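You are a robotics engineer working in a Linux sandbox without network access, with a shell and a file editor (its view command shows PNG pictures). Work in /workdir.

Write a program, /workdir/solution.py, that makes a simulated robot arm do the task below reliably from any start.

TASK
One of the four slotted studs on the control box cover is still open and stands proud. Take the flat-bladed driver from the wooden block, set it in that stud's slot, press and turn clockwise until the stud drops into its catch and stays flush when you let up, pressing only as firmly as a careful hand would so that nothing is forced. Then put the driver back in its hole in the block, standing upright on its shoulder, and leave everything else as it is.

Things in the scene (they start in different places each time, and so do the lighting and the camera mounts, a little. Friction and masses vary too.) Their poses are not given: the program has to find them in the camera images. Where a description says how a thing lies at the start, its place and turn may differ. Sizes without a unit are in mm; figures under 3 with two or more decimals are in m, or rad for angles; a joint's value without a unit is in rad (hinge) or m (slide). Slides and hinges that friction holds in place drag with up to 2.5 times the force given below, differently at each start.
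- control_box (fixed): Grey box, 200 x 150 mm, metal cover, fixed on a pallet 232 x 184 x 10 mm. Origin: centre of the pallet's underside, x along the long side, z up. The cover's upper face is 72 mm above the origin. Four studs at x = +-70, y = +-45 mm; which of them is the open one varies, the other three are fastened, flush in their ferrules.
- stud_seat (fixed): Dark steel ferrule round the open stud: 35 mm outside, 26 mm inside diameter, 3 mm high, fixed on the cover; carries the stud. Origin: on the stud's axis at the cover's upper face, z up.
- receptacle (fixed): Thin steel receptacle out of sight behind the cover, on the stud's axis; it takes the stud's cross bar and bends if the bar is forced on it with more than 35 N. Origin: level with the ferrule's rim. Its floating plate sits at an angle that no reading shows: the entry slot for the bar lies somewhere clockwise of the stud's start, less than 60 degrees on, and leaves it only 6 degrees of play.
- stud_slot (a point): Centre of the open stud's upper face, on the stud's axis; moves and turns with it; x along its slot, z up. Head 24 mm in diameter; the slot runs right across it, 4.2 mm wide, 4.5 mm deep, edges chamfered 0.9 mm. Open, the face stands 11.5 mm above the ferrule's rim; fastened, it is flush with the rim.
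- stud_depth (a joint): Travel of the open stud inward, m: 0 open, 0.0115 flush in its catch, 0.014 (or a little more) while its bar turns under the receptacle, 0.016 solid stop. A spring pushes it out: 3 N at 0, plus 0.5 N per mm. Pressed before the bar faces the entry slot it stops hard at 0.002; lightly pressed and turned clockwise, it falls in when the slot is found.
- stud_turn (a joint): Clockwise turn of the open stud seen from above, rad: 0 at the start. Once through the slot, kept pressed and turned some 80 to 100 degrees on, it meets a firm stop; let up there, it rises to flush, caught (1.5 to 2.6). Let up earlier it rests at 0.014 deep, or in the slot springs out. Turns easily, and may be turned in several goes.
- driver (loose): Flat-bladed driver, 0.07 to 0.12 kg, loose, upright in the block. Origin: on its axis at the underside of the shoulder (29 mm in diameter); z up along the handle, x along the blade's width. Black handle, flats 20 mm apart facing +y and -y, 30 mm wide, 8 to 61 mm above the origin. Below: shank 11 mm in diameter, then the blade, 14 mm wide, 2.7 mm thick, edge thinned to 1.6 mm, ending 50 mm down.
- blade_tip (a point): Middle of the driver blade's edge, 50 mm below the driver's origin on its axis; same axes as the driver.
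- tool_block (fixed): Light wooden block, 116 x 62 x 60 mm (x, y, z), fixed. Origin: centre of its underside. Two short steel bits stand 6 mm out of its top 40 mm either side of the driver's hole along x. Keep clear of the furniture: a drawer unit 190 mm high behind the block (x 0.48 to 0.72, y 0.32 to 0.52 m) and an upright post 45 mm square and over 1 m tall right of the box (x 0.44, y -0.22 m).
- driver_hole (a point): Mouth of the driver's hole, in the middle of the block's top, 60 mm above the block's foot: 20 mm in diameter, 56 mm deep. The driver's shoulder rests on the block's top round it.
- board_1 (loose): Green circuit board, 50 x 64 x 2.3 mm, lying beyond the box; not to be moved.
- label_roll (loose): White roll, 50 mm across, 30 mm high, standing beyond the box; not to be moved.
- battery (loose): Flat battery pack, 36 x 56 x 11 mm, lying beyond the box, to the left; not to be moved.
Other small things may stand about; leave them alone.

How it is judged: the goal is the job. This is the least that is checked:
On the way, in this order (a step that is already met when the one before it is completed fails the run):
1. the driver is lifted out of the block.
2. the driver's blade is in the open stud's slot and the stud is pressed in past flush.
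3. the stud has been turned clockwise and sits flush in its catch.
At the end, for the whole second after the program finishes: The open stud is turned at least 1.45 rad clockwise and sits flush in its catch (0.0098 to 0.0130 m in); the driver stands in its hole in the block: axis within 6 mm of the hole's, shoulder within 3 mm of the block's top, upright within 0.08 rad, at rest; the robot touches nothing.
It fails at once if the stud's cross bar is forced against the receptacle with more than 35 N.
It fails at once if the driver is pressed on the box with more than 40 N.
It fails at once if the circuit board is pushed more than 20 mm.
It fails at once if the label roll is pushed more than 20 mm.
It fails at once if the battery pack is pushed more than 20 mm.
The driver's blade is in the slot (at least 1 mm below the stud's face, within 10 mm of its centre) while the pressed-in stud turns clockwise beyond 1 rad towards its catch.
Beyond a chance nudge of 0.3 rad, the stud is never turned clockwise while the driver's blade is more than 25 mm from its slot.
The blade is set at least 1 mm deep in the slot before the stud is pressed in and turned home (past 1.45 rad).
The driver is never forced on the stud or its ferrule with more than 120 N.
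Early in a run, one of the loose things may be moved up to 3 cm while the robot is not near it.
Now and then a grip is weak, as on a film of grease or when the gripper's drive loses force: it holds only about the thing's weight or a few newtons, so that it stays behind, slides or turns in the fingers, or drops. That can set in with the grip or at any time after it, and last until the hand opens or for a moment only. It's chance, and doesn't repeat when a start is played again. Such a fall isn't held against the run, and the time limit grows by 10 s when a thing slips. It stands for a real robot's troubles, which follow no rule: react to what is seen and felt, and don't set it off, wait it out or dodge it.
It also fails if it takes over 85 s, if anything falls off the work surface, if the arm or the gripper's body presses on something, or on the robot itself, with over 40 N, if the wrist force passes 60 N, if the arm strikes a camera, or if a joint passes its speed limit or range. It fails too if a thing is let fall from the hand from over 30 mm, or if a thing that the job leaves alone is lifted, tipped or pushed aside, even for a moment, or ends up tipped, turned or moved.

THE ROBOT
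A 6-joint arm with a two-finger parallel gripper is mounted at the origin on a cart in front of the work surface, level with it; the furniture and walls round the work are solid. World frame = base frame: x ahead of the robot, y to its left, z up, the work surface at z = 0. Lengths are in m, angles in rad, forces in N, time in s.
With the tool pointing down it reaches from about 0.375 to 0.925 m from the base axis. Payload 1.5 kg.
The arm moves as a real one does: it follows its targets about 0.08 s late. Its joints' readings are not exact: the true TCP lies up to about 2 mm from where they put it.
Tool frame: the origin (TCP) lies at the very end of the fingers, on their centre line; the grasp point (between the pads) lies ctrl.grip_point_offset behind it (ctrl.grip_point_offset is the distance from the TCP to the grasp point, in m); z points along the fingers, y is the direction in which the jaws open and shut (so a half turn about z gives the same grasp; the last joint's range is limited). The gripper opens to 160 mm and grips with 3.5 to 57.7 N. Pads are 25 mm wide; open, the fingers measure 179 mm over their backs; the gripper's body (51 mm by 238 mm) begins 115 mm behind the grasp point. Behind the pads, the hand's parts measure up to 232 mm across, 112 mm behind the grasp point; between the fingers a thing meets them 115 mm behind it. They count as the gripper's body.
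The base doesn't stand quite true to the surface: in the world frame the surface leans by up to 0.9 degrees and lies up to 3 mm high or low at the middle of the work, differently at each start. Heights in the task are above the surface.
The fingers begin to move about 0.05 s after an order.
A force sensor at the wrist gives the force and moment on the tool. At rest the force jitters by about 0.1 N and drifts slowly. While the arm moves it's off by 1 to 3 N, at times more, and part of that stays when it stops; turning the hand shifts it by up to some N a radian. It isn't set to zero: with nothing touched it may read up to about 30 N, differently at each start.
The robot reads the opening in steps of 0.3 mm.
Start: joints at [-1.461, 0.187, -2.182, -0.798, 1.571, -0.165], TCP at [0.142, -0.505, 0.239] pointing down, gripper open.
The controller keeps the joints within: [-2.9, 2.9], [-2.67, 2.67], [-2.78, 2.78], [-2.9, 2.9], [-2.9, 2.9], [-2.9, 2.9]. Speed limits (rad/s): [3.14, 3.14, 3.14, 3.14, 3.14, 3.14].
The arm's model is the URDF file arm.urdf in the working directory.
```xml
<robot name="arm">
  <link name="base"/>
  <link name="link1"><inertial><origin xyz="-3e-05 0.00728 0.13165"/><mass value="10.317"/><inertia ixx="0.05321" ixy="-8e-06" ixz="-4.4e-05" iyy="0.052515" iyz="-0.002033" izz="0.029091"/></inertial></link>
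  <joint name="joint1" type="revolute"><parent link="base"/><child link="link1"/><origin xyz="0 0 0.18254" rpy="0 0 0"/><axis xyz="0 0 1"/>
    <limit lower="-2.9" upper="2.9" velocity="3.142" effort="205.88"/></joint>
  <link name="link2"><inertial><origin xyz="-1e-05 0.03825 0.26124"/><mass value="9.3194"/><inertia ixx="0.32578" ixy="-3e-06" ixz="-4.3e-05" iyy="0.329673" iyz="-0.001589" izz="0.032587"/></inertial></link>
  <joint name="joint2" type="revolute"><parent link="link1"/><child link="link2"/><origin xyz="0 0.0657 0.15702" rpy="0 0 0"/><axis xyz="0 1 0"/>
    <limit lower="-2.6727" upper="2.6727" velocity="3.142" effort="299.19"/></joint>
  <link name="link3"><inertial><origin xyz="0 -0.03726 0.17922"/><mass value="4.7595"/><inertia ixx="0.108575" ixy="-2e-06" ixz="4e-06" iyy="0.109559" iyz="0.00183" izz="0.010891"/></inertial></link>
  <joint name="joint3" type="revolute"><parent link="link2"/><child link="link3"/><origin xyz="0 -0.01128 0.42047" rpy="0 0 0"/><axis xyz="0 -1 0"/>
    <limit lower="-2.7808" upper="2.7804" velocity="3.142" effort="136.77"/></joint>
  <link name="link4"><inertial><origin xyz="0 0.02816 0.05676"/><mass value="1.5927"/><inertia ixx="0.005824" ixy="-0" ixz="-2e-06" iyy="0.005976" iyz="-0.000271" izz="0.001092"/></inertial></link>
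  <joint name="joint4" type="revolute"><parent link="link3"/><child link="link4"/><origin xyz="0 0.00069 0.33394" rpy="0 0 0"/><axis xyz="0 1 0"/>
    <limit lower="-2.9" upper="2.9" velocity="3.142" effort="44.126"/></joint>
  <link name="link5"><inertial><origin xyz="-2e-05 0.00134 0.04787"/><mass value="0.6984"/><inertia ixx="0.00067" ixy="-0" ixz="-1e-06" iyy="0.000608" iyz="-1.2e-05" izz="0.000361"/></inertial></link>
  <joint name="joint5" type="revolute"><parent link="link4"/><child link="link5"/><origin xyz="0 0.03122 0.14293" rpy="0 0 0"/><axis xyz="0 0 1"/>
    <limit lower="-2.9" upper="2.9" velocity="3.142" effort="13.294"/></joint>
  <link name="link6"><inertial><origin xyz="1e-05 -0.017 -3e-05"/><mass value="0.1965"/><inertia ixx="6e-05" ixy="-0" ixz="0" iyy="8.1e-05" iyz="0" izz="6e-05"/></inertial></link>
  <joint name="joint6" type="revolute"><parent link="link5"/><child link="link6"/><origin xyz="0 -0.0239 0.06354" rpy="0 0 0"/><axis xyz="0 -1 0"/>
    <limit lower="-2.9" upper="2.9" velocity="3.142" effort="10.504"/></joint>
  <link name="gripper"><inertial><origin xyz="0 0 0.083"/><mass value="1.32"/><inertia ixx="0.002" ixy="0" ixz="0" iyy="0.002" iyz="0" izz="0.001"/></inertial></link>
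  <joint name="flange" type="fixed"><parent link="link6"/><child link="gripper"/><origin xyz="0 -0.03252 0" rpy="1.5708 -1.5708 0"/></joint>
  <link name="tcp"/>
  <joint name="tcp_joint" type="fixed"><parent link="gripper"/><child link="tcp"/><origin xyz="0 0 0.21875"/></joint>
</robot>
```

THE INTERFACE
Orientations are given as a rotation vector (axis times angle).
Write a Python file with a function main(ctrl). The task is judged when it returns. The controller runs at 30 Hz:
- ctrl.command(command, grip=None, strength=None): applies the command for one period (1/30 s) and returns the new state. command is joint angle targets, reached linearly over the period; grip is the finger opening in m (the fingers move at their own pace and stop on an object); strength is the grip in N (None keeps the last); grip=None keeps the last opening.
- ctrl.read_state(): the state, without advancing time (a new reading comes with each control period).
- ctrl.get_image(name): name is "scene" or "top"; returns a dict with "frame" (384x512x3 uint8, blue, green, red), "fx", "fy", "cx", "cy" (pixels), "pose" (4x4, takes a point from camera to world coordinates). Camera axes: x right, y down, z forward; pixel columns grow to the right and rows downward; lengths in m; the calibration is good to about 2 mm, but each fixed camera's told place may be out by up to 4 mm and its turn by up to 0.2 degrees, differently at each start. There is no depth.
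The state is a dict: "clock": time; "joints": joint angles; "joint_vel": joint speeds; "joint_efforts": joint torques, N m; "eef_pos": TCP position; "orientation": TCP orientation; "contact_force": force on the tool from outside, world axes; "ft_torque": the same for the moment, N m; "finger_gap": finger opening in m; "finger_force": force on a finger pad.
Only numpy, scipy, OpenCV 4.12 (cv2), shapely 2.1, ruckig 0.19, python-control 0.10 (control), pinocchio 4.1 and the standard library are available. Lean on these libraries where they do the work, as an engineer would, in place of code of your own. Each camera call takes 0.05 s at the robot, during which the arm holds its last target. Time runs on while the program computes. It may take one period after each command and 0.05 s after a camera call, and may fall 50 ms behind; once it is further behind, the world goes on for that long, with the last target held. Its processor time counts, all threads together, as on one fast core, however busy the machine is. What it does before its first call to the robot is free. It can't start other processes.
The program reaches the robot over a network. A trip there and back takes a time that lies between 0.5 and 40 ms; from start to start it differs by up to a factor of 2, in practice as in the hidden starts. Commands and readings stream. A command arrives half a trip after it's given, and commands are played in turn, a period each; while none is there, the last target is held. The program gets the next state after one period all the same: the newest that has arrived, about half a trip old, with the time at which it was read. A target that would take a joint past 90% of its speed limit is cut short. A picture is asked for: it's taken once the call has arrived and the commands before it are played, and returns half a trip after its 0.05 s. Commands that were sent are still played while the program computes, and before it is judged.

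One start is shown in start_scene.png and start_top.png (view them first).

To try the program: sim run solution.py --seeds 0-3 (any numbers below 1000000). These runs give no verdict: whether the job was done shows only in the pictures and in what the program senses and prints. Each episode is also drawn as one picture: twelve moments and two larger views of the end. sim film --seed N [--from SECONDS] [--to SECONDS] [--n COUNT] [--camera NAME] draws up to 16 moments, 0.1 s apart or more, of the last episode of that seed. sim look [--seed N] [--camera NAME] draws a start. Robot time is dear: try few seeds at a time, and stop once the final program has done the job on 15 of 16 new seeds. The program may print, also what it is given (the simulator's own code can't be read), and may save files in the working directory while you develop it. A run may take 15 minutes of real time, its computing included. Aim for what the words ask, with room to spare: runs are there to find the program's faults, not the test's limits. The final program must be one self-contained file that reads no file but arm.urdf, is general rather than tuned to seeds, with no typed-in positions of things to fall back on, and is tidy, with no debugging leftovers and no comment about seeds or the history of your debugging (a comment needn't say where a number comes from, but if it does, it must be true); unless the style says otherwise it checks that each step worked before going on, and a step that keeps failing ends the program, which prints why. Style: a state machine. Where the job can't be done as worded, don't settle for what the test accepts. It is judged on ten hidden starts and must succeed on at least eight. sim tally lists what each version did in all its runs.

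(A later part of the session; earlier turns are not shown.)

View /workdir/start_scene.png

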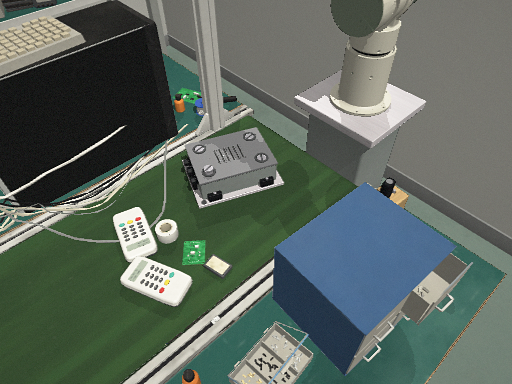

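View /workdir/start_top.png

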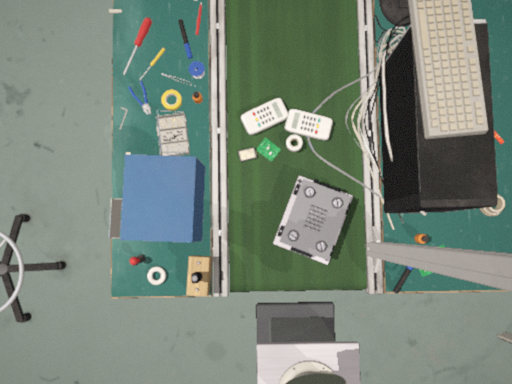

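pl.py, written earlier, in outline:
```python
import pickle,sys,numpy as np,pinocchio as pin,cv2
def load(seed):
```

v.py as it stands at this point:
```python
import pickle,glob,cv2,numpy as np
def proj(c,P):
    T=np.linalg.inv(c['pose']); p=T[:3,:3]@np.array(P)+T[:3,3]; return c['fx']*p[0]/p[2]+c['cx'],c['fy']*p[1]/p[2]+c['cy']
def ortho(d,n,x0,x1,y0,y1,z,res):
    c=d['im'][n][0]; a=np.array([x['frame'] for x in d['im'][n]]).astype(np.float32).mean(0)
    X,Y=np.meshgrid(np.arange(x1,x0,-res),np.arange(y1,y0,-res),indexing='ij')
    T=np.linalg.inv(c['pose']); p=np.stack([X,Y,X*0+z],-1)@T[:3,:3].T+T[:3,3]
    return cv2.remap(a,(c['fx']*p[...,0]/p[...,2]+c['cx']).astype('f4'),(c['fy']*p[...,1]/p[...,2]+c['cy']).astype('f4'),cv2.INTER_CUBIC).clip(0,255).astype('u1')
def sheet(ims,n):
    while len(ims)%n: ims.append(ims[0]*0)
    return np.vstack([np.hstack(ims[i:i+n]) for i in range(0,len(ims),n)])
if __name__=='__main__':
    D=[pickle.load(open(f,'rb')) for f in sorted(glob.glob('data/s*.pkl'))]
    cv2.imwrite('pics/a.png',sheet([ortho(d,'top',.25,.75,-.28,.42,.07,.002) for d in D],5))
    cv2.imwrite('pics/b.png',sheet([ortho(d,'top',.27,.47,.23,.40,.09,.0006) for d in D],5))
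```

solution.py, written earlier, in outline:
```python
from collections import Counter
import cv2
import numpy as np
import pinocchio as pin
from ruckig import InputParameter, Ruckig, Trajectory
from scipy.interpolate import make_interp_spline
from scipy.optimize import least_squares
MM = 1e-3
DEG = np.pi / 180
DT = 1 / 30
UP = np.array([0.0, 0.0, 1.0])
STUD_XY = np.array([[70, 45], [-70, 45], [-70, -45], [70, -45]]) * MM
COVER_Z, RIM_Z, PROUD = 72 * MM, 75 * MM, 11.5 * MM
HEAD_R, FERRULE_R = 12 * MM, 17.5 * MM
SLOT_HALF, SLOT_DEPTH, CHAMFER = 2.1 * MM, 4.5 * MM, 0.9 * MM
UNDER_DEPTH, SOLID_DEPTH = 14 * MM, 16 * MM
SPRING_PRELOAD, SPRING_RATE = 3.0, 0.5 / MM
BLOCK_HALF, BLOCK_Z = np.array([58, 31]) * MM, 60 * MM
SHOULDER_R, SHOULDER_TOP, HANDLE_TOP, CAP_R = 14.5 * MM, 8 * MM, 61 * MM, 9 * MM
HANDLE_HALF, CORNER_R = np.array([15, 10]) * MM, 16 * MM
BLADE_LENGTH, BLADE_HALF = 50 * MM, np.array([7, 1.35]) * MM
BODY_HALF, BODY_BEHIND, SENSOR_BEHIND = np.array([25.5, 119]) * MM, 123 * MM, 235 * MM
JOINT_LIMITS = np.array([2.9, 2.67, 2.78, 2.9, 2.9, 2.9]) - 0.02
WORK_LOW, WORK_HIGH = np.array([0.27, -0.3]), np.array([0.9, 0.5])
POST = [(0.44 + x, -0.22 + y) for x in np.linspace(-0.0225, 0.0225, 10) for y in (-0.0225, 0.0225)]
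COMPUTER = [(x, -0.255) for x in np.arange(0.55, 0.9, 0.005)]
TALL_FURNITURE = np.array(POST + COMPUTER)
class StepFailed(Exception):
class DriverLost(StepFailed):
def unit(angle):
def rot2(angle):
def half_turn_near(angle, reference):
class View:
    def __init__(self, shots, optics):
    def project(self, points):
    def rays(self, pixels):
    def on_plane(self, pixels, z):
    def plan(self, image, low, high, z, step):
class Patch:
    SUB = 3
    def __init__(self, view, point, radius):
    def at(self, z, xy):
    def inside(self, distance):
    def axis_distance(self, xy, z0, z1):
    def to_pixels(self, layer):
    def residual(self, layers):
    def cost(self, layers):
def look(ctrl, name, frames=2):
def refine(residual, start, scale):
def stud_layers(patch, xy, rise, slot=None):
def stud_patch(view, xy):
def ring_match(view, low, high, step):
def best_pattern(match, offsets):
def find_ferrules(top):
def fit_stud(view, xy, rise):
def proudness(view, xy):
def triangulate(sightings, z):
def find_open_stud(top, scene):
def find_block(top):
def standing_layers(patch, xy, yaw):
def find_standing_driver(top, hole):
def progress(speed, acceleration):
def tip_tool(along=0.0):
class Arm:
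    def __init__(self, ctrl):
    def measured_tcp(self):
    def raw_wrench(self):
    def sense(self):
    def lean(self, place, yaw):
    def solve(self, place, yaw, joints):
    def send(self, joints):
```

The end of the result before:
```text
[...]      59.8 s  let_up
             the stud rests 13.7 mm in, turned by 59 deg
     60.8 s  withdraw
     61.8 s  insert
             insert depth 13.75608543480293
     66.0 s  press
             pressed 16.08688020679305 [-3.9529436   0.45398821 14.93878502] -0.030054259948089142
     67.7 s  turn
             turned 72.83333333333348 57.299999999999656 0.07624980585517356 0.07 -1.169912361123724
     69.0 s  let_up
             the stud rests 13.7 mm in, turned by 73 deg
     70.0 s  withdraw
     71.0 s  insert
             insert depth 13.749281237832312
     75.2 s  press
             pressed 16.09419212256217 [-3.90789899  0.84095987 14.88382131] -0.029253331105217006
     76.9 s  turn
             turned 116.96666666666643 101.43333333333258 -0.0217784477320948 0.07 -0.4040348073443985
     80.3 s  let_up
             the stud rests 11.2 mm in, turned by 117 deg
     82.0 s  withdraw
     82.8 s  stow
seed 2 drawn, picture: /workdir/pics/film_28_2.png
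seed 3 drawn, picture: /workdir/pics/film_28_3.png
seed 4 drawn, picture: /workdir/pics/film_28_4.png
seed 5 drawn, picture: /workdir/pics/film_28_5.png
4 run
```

```bash
cd /workdir; python3 pl.py 5 25 43 pics/a.png; python3 pl.py 5 56 82 pics/b.png; python3 pl.py 2 6.5 10 pics/c.png
```

View /workdir/pics/a.png

View /workdir/pics/b.png

View /workdir/pics/c.png

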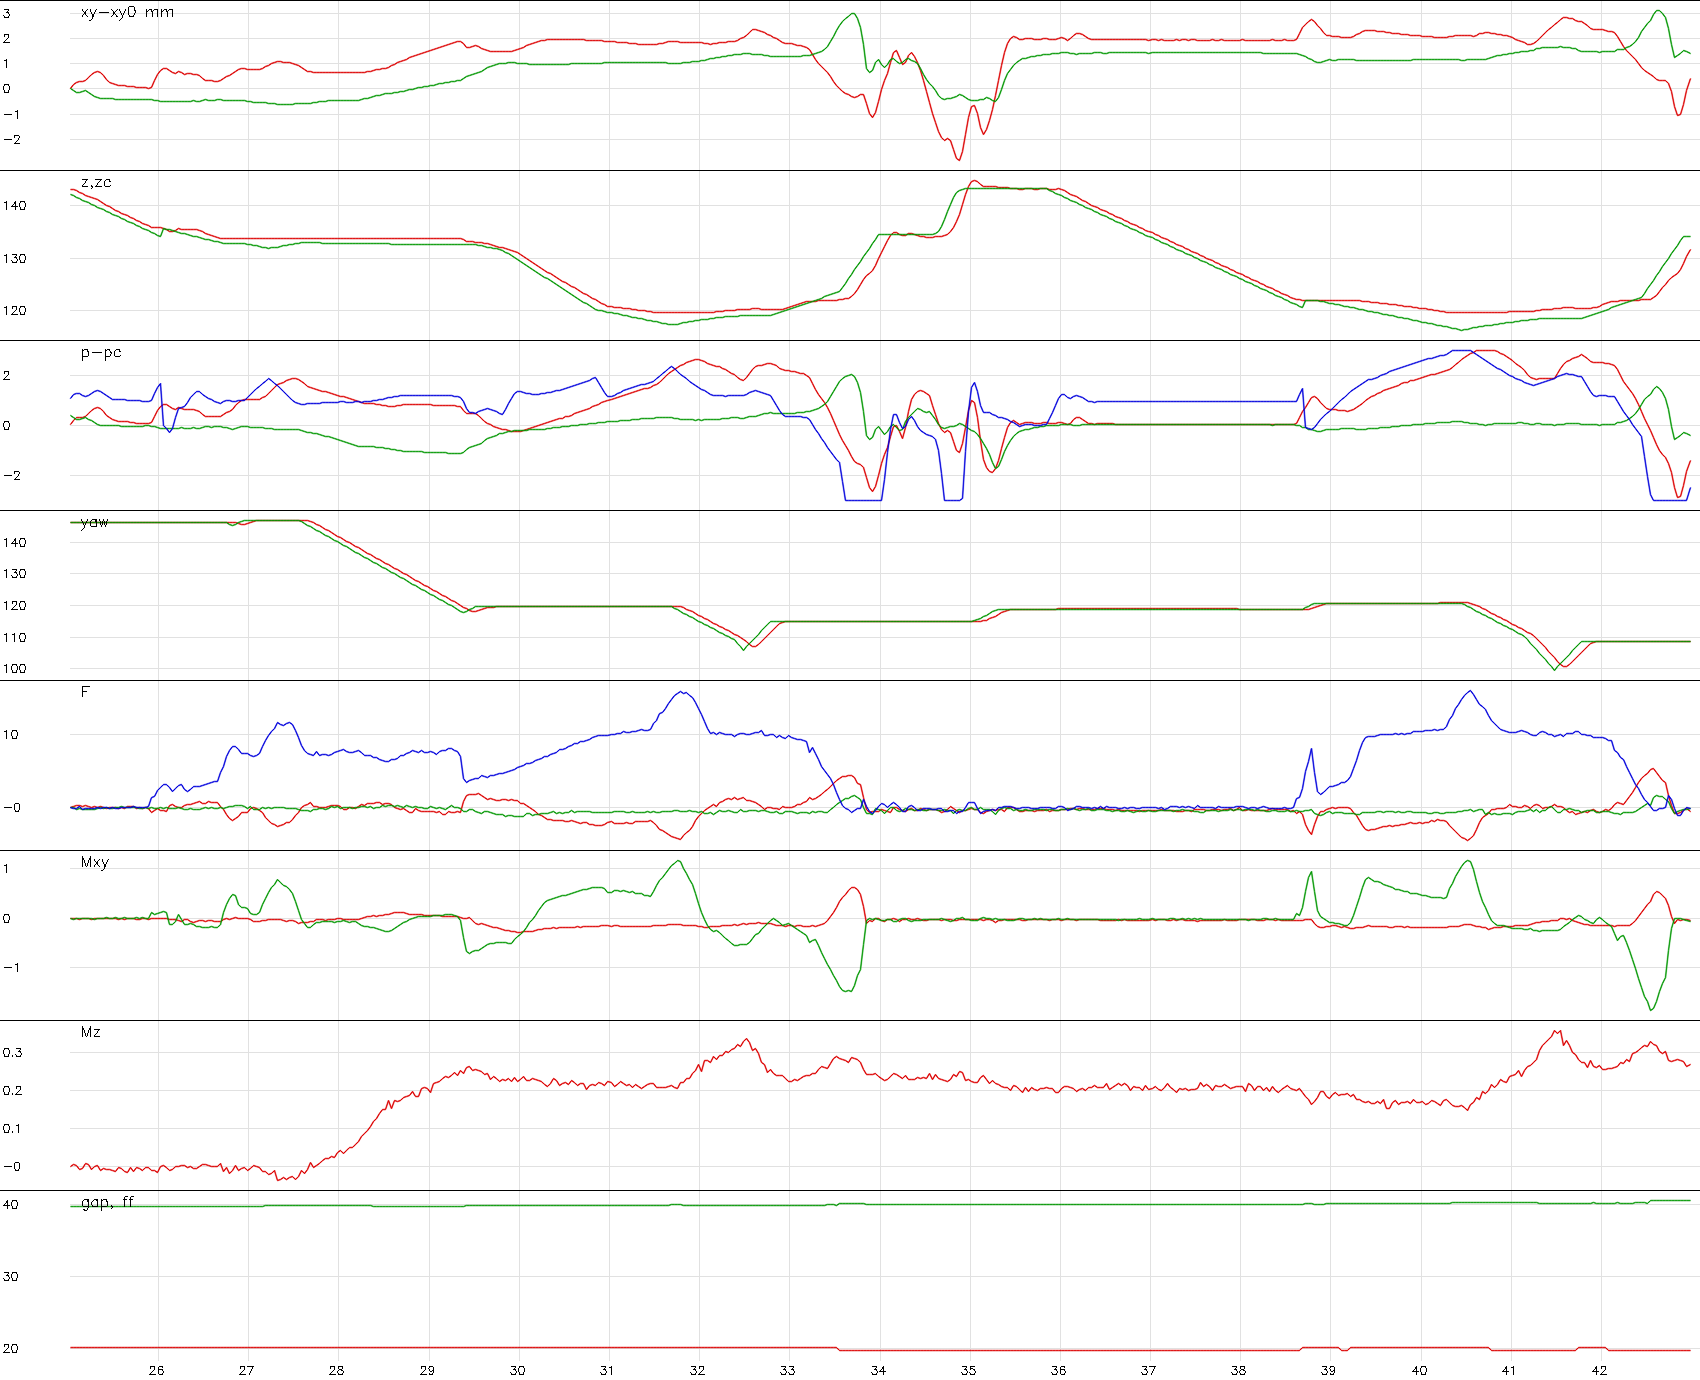

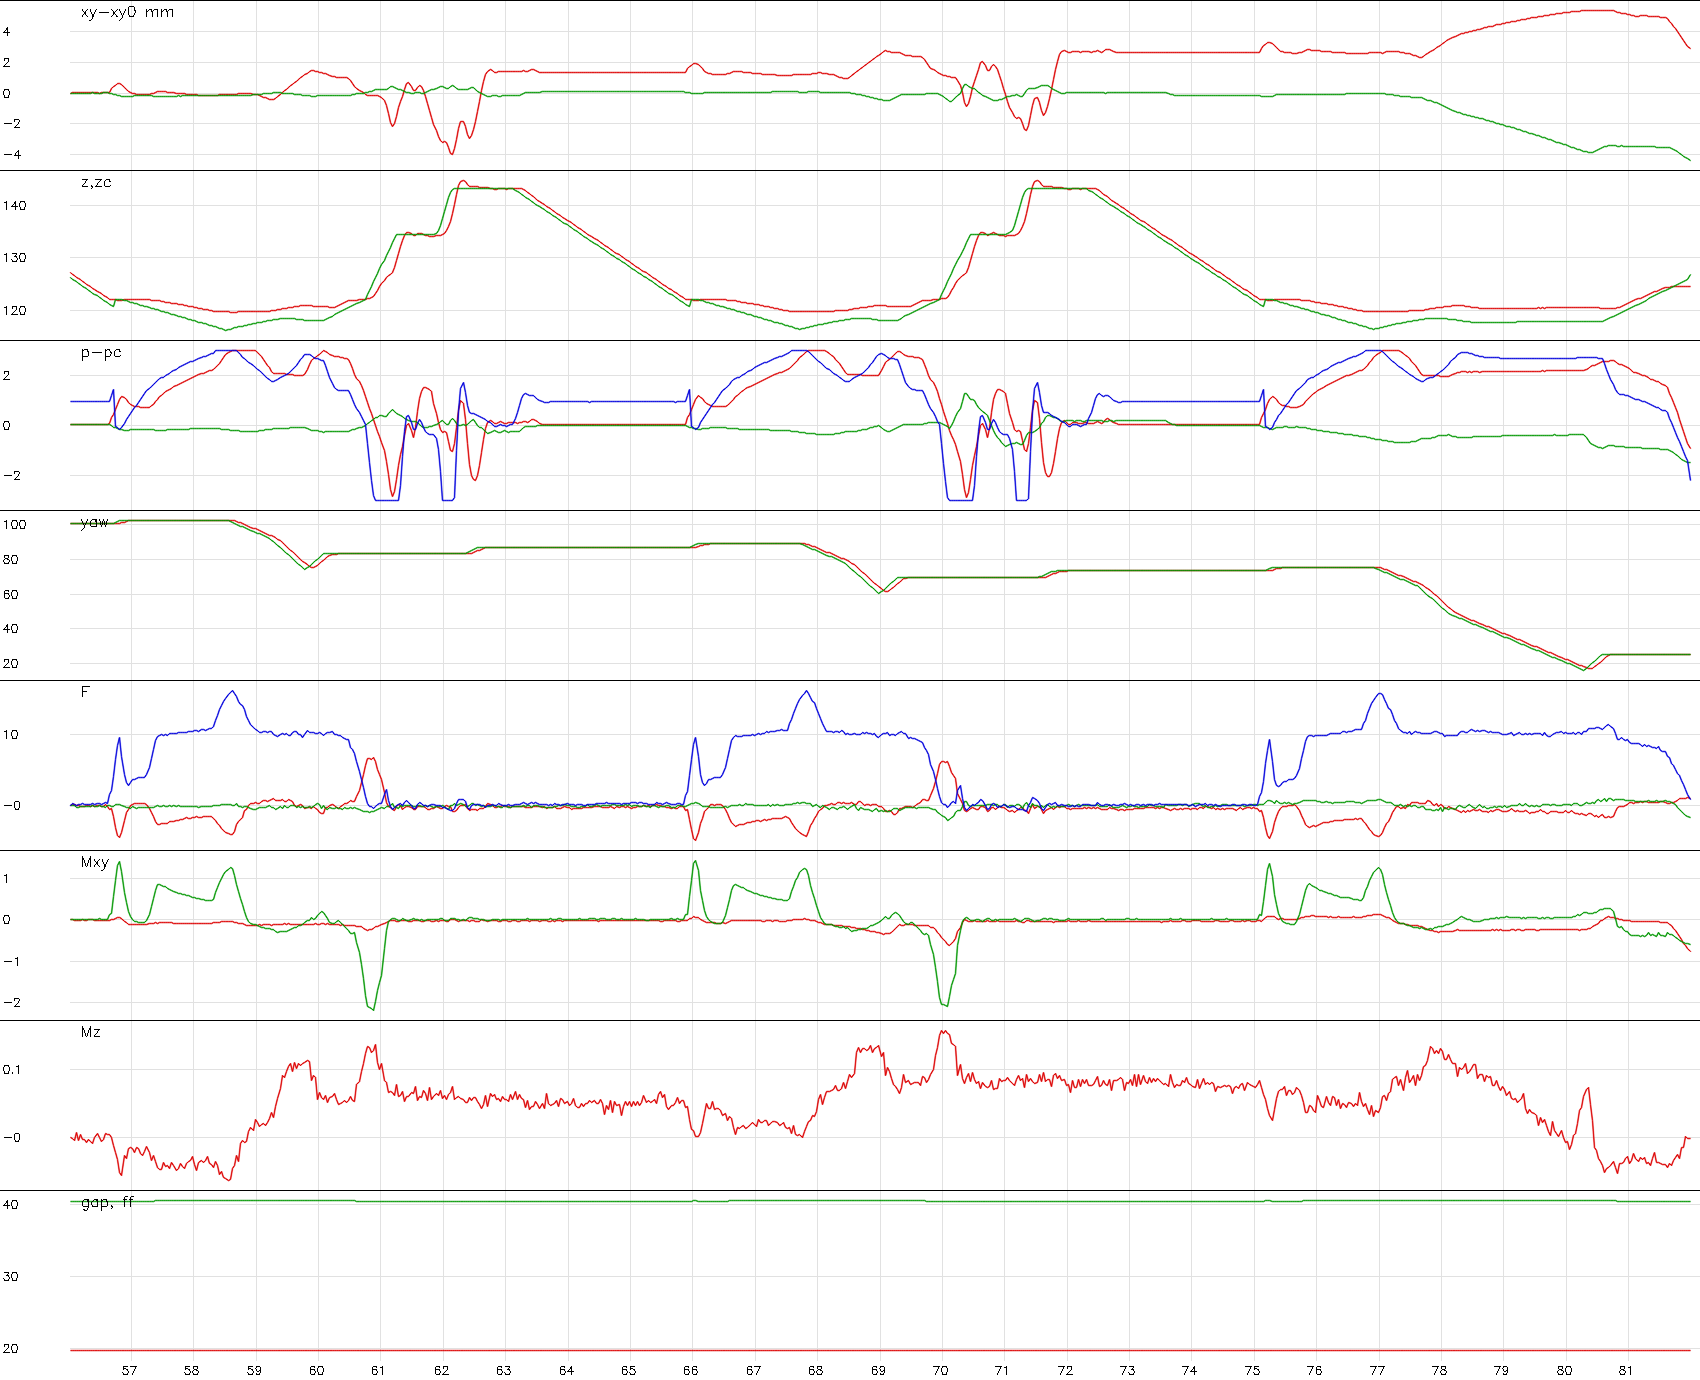

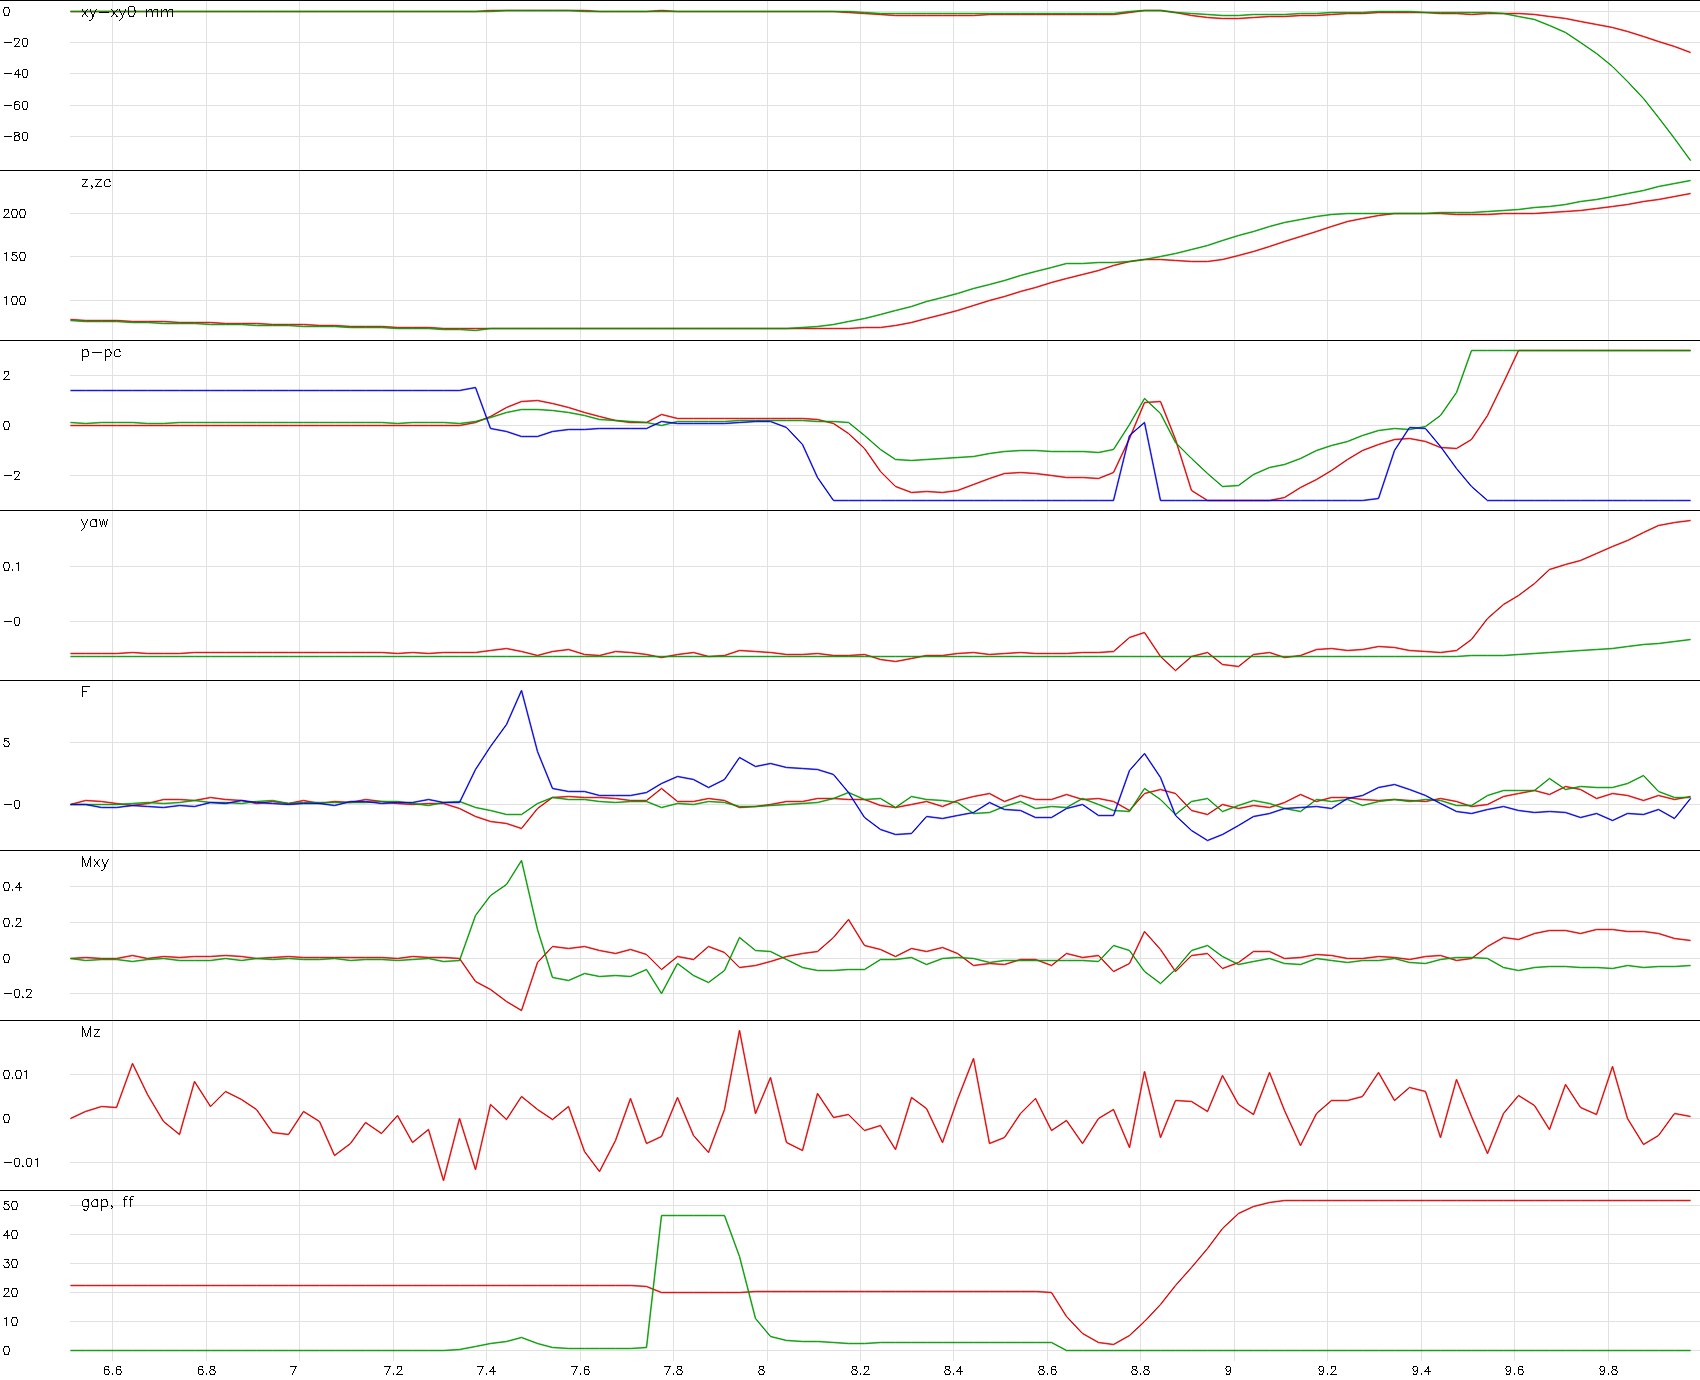

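```bash
cd /workdir; cat > p2.py <<'E'
from pl import *
import matplotlib; matplotlib.use('Agg'); import matplotlib.pyplot as plt
fig,ax=plt.subplots(3,4,figsize=(19,11))
for j,(s,a,b) in enumerate(((5,76,82),(5,26,34),(4,25,38),(3,27,38))):
    log,_=pickle.load(open(f'data/r{s:03d}.pkl','rb'));L=load(s);k=(L['t']>a)&(L['t']<b)
    E=np.array([l[1]['joint_efforts'] for l in log])
    ax[0,j].plot(L['t'][k],L['M'][k,2]);ax[1,j].plot(L['t'][k],E[k,5]);
    ax[2,j].plot(L['t'][k],np.degrees(np.roll(L['qc'][:,5],3)-L['q'][:,5])[k])
plt.tight_layout();plt.savefig('pics/a.png',dpi=90)
fig,ax=plt.subplots(3,6,figsize=(19,10))
for j,s in enumerate((0,1,2,3,4,5)):
    L=load(s);k=L['t']>8
    for i in range(3):ax[i,j].scatter(np.degrees(L['q'][k,5]),[L['M'][k,2],L['M'][k,0],L['M'][k,1]][i],c=L['t'][k],s=3)
plt.tight_layout();plt.savefig('pics/b.png',dpi=90)
E
python3 p2.py
```

View /workdir/pics/a.png

View /workdir/pics/b.png

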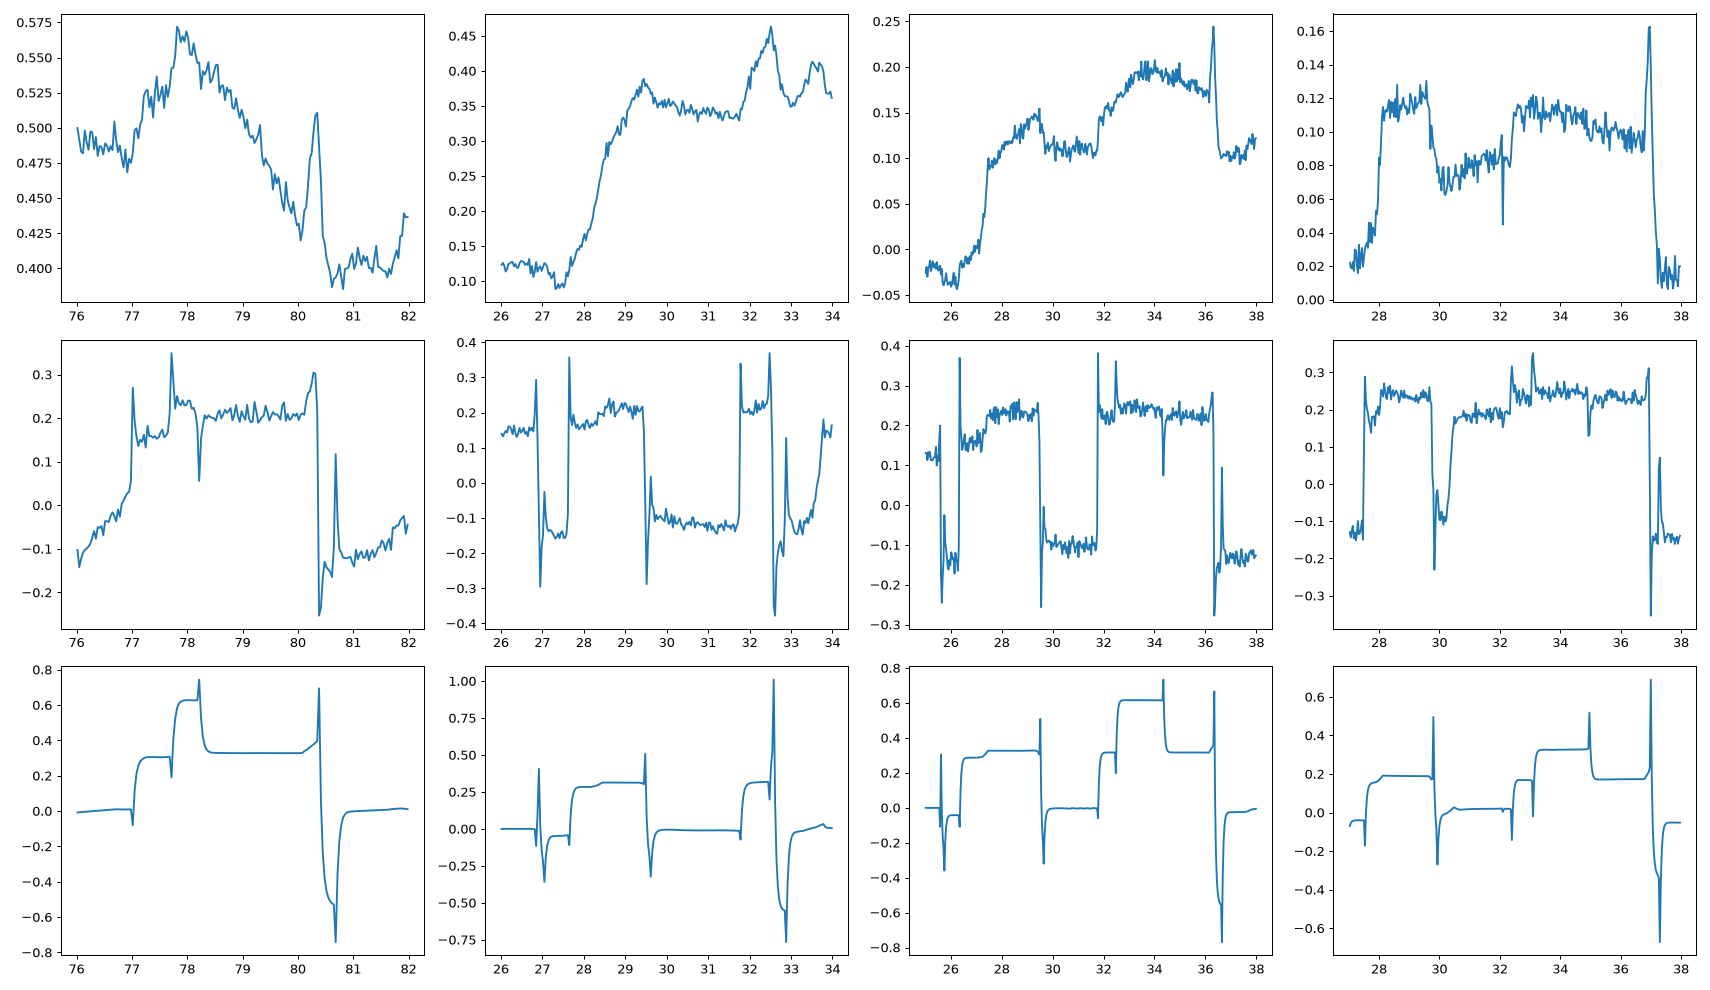

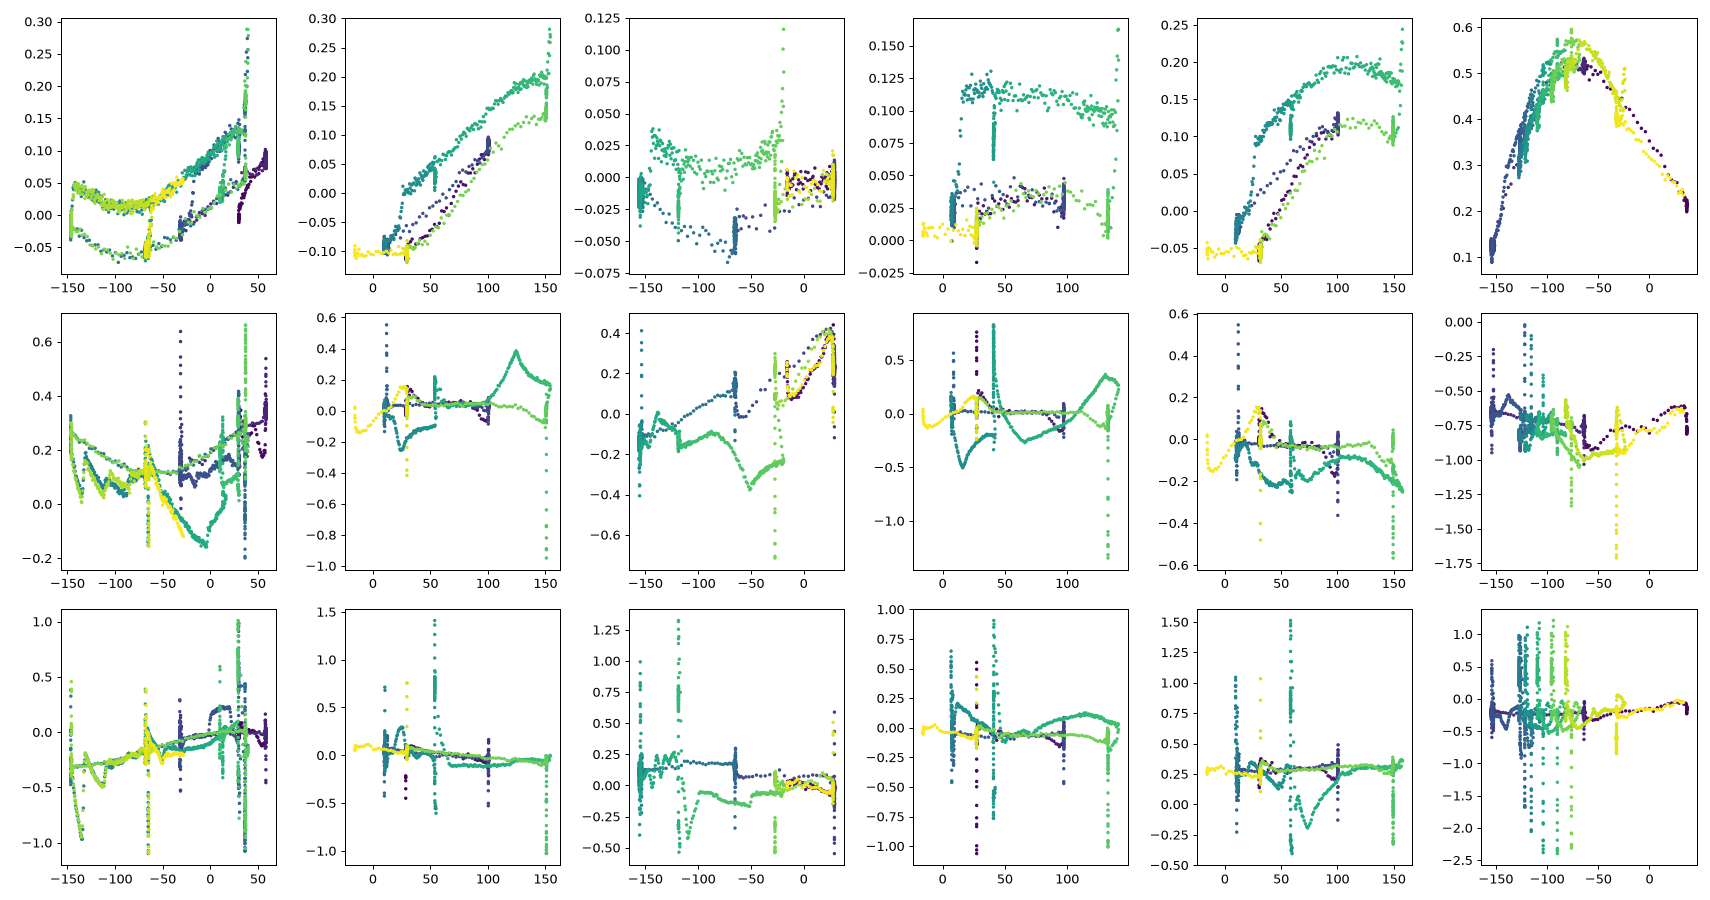

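```bash
cd /workdir; cat > tv4.py <<'E'
from solution import *
import pickle,glob
from v import sheet
D=[pickle.load(open(f,'rb')) for f in sorted(glob.glob('data/s*.pkl'))]
ims=[];R=[]
for d in D:
    top=View(d['im']['top'],(.65,0));h,by=find_block(top);xy,yaw,c=find_standing_driver(top,h)
    B=[]
    ch=(top.image[...,2]-top.image[...,0])
    for s in(1,-1):
        p=h+s*.04*unit(by)[:2];lo=p-.012;pl=top.plan(ch,lo,p+.012,.064,.0005);w=np.clip(np.median(pl)*.7-pl,0,None)
        B.append(lo+.0005*(np.indices(w.shape)*w).sum((1,2))/w.sum())
    m=np.mean(B,0);R.append(np.r_[(xy-m)*1e3,(h-m)*1e3,np.linalg.norm(B[0]-B[1])*1e3])
    p=Patch(top,np.r_[h,.09],.034);g=p.grey.copy();g2=g-p.residual(standing_layers(p,xy,yaw)).reshape(g.shape)
    ims+=[cv2.resize(x.clip(0,255).astype('u1'),(184,184),interpolation=cv2.INTER_NEAREST) for x in(g,g2)]
np.set_printoptions(precision=1,suppress=True);print(np.array(R),np.mean(R,0))
cv2.imwrite('pics/a.png',sheet(ims,10))
E
python3 tv4.py
```

View /workdir/pics/a.png

```text
[[ 0.2 -1.4  0.  -3.2 80.1]
 [ 0.1  1.   1.3 -1.1 80.4]
 [ 0.1 -1.7  1.2 -2.8 80.1]
 [ 0.6 -0.   1.  -3.3 79.5]
 [ 0.2  0.4  1.  -5.8 80.3]
 [ 0.9  0.4  1.2 -2.9 79.8]
 [-0.1  0.6  0.9 -2.3 80.5]
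 [ 0.1 -0.4  1.3 -2.5 80. ]
 [ 0.8  0.1  1.  -5.4 80. ]
 [-0.1  0.5 -0.2 -2.6 79.5]
 [ 1.3  1.3  0.8 -2.6 80.3]
 [-0.5 -0.1  0.3 -2.9 79.3]
 [-0.2  0.9  1.1 -4.8 79.7]
 [ 0.5  0.2  1.1 -3.9 80. ]
 [ 1.1  0.9  1.4 -2.9 79.9]
 [ 0.2  0.7  0.8 -1.5 80.1]
 [-0.2  0.8 -2.  -1.3 80.1]
 [-0.8 -0.8 -0.1 -2.2 79.9]
 [ 0.4  0.1  1.7 -4.8 79.3]
 [ 0.2  0.4  0.6 -1.8 80.1]] [ 0.2  0.2  0.7 -3.  79.9]
```

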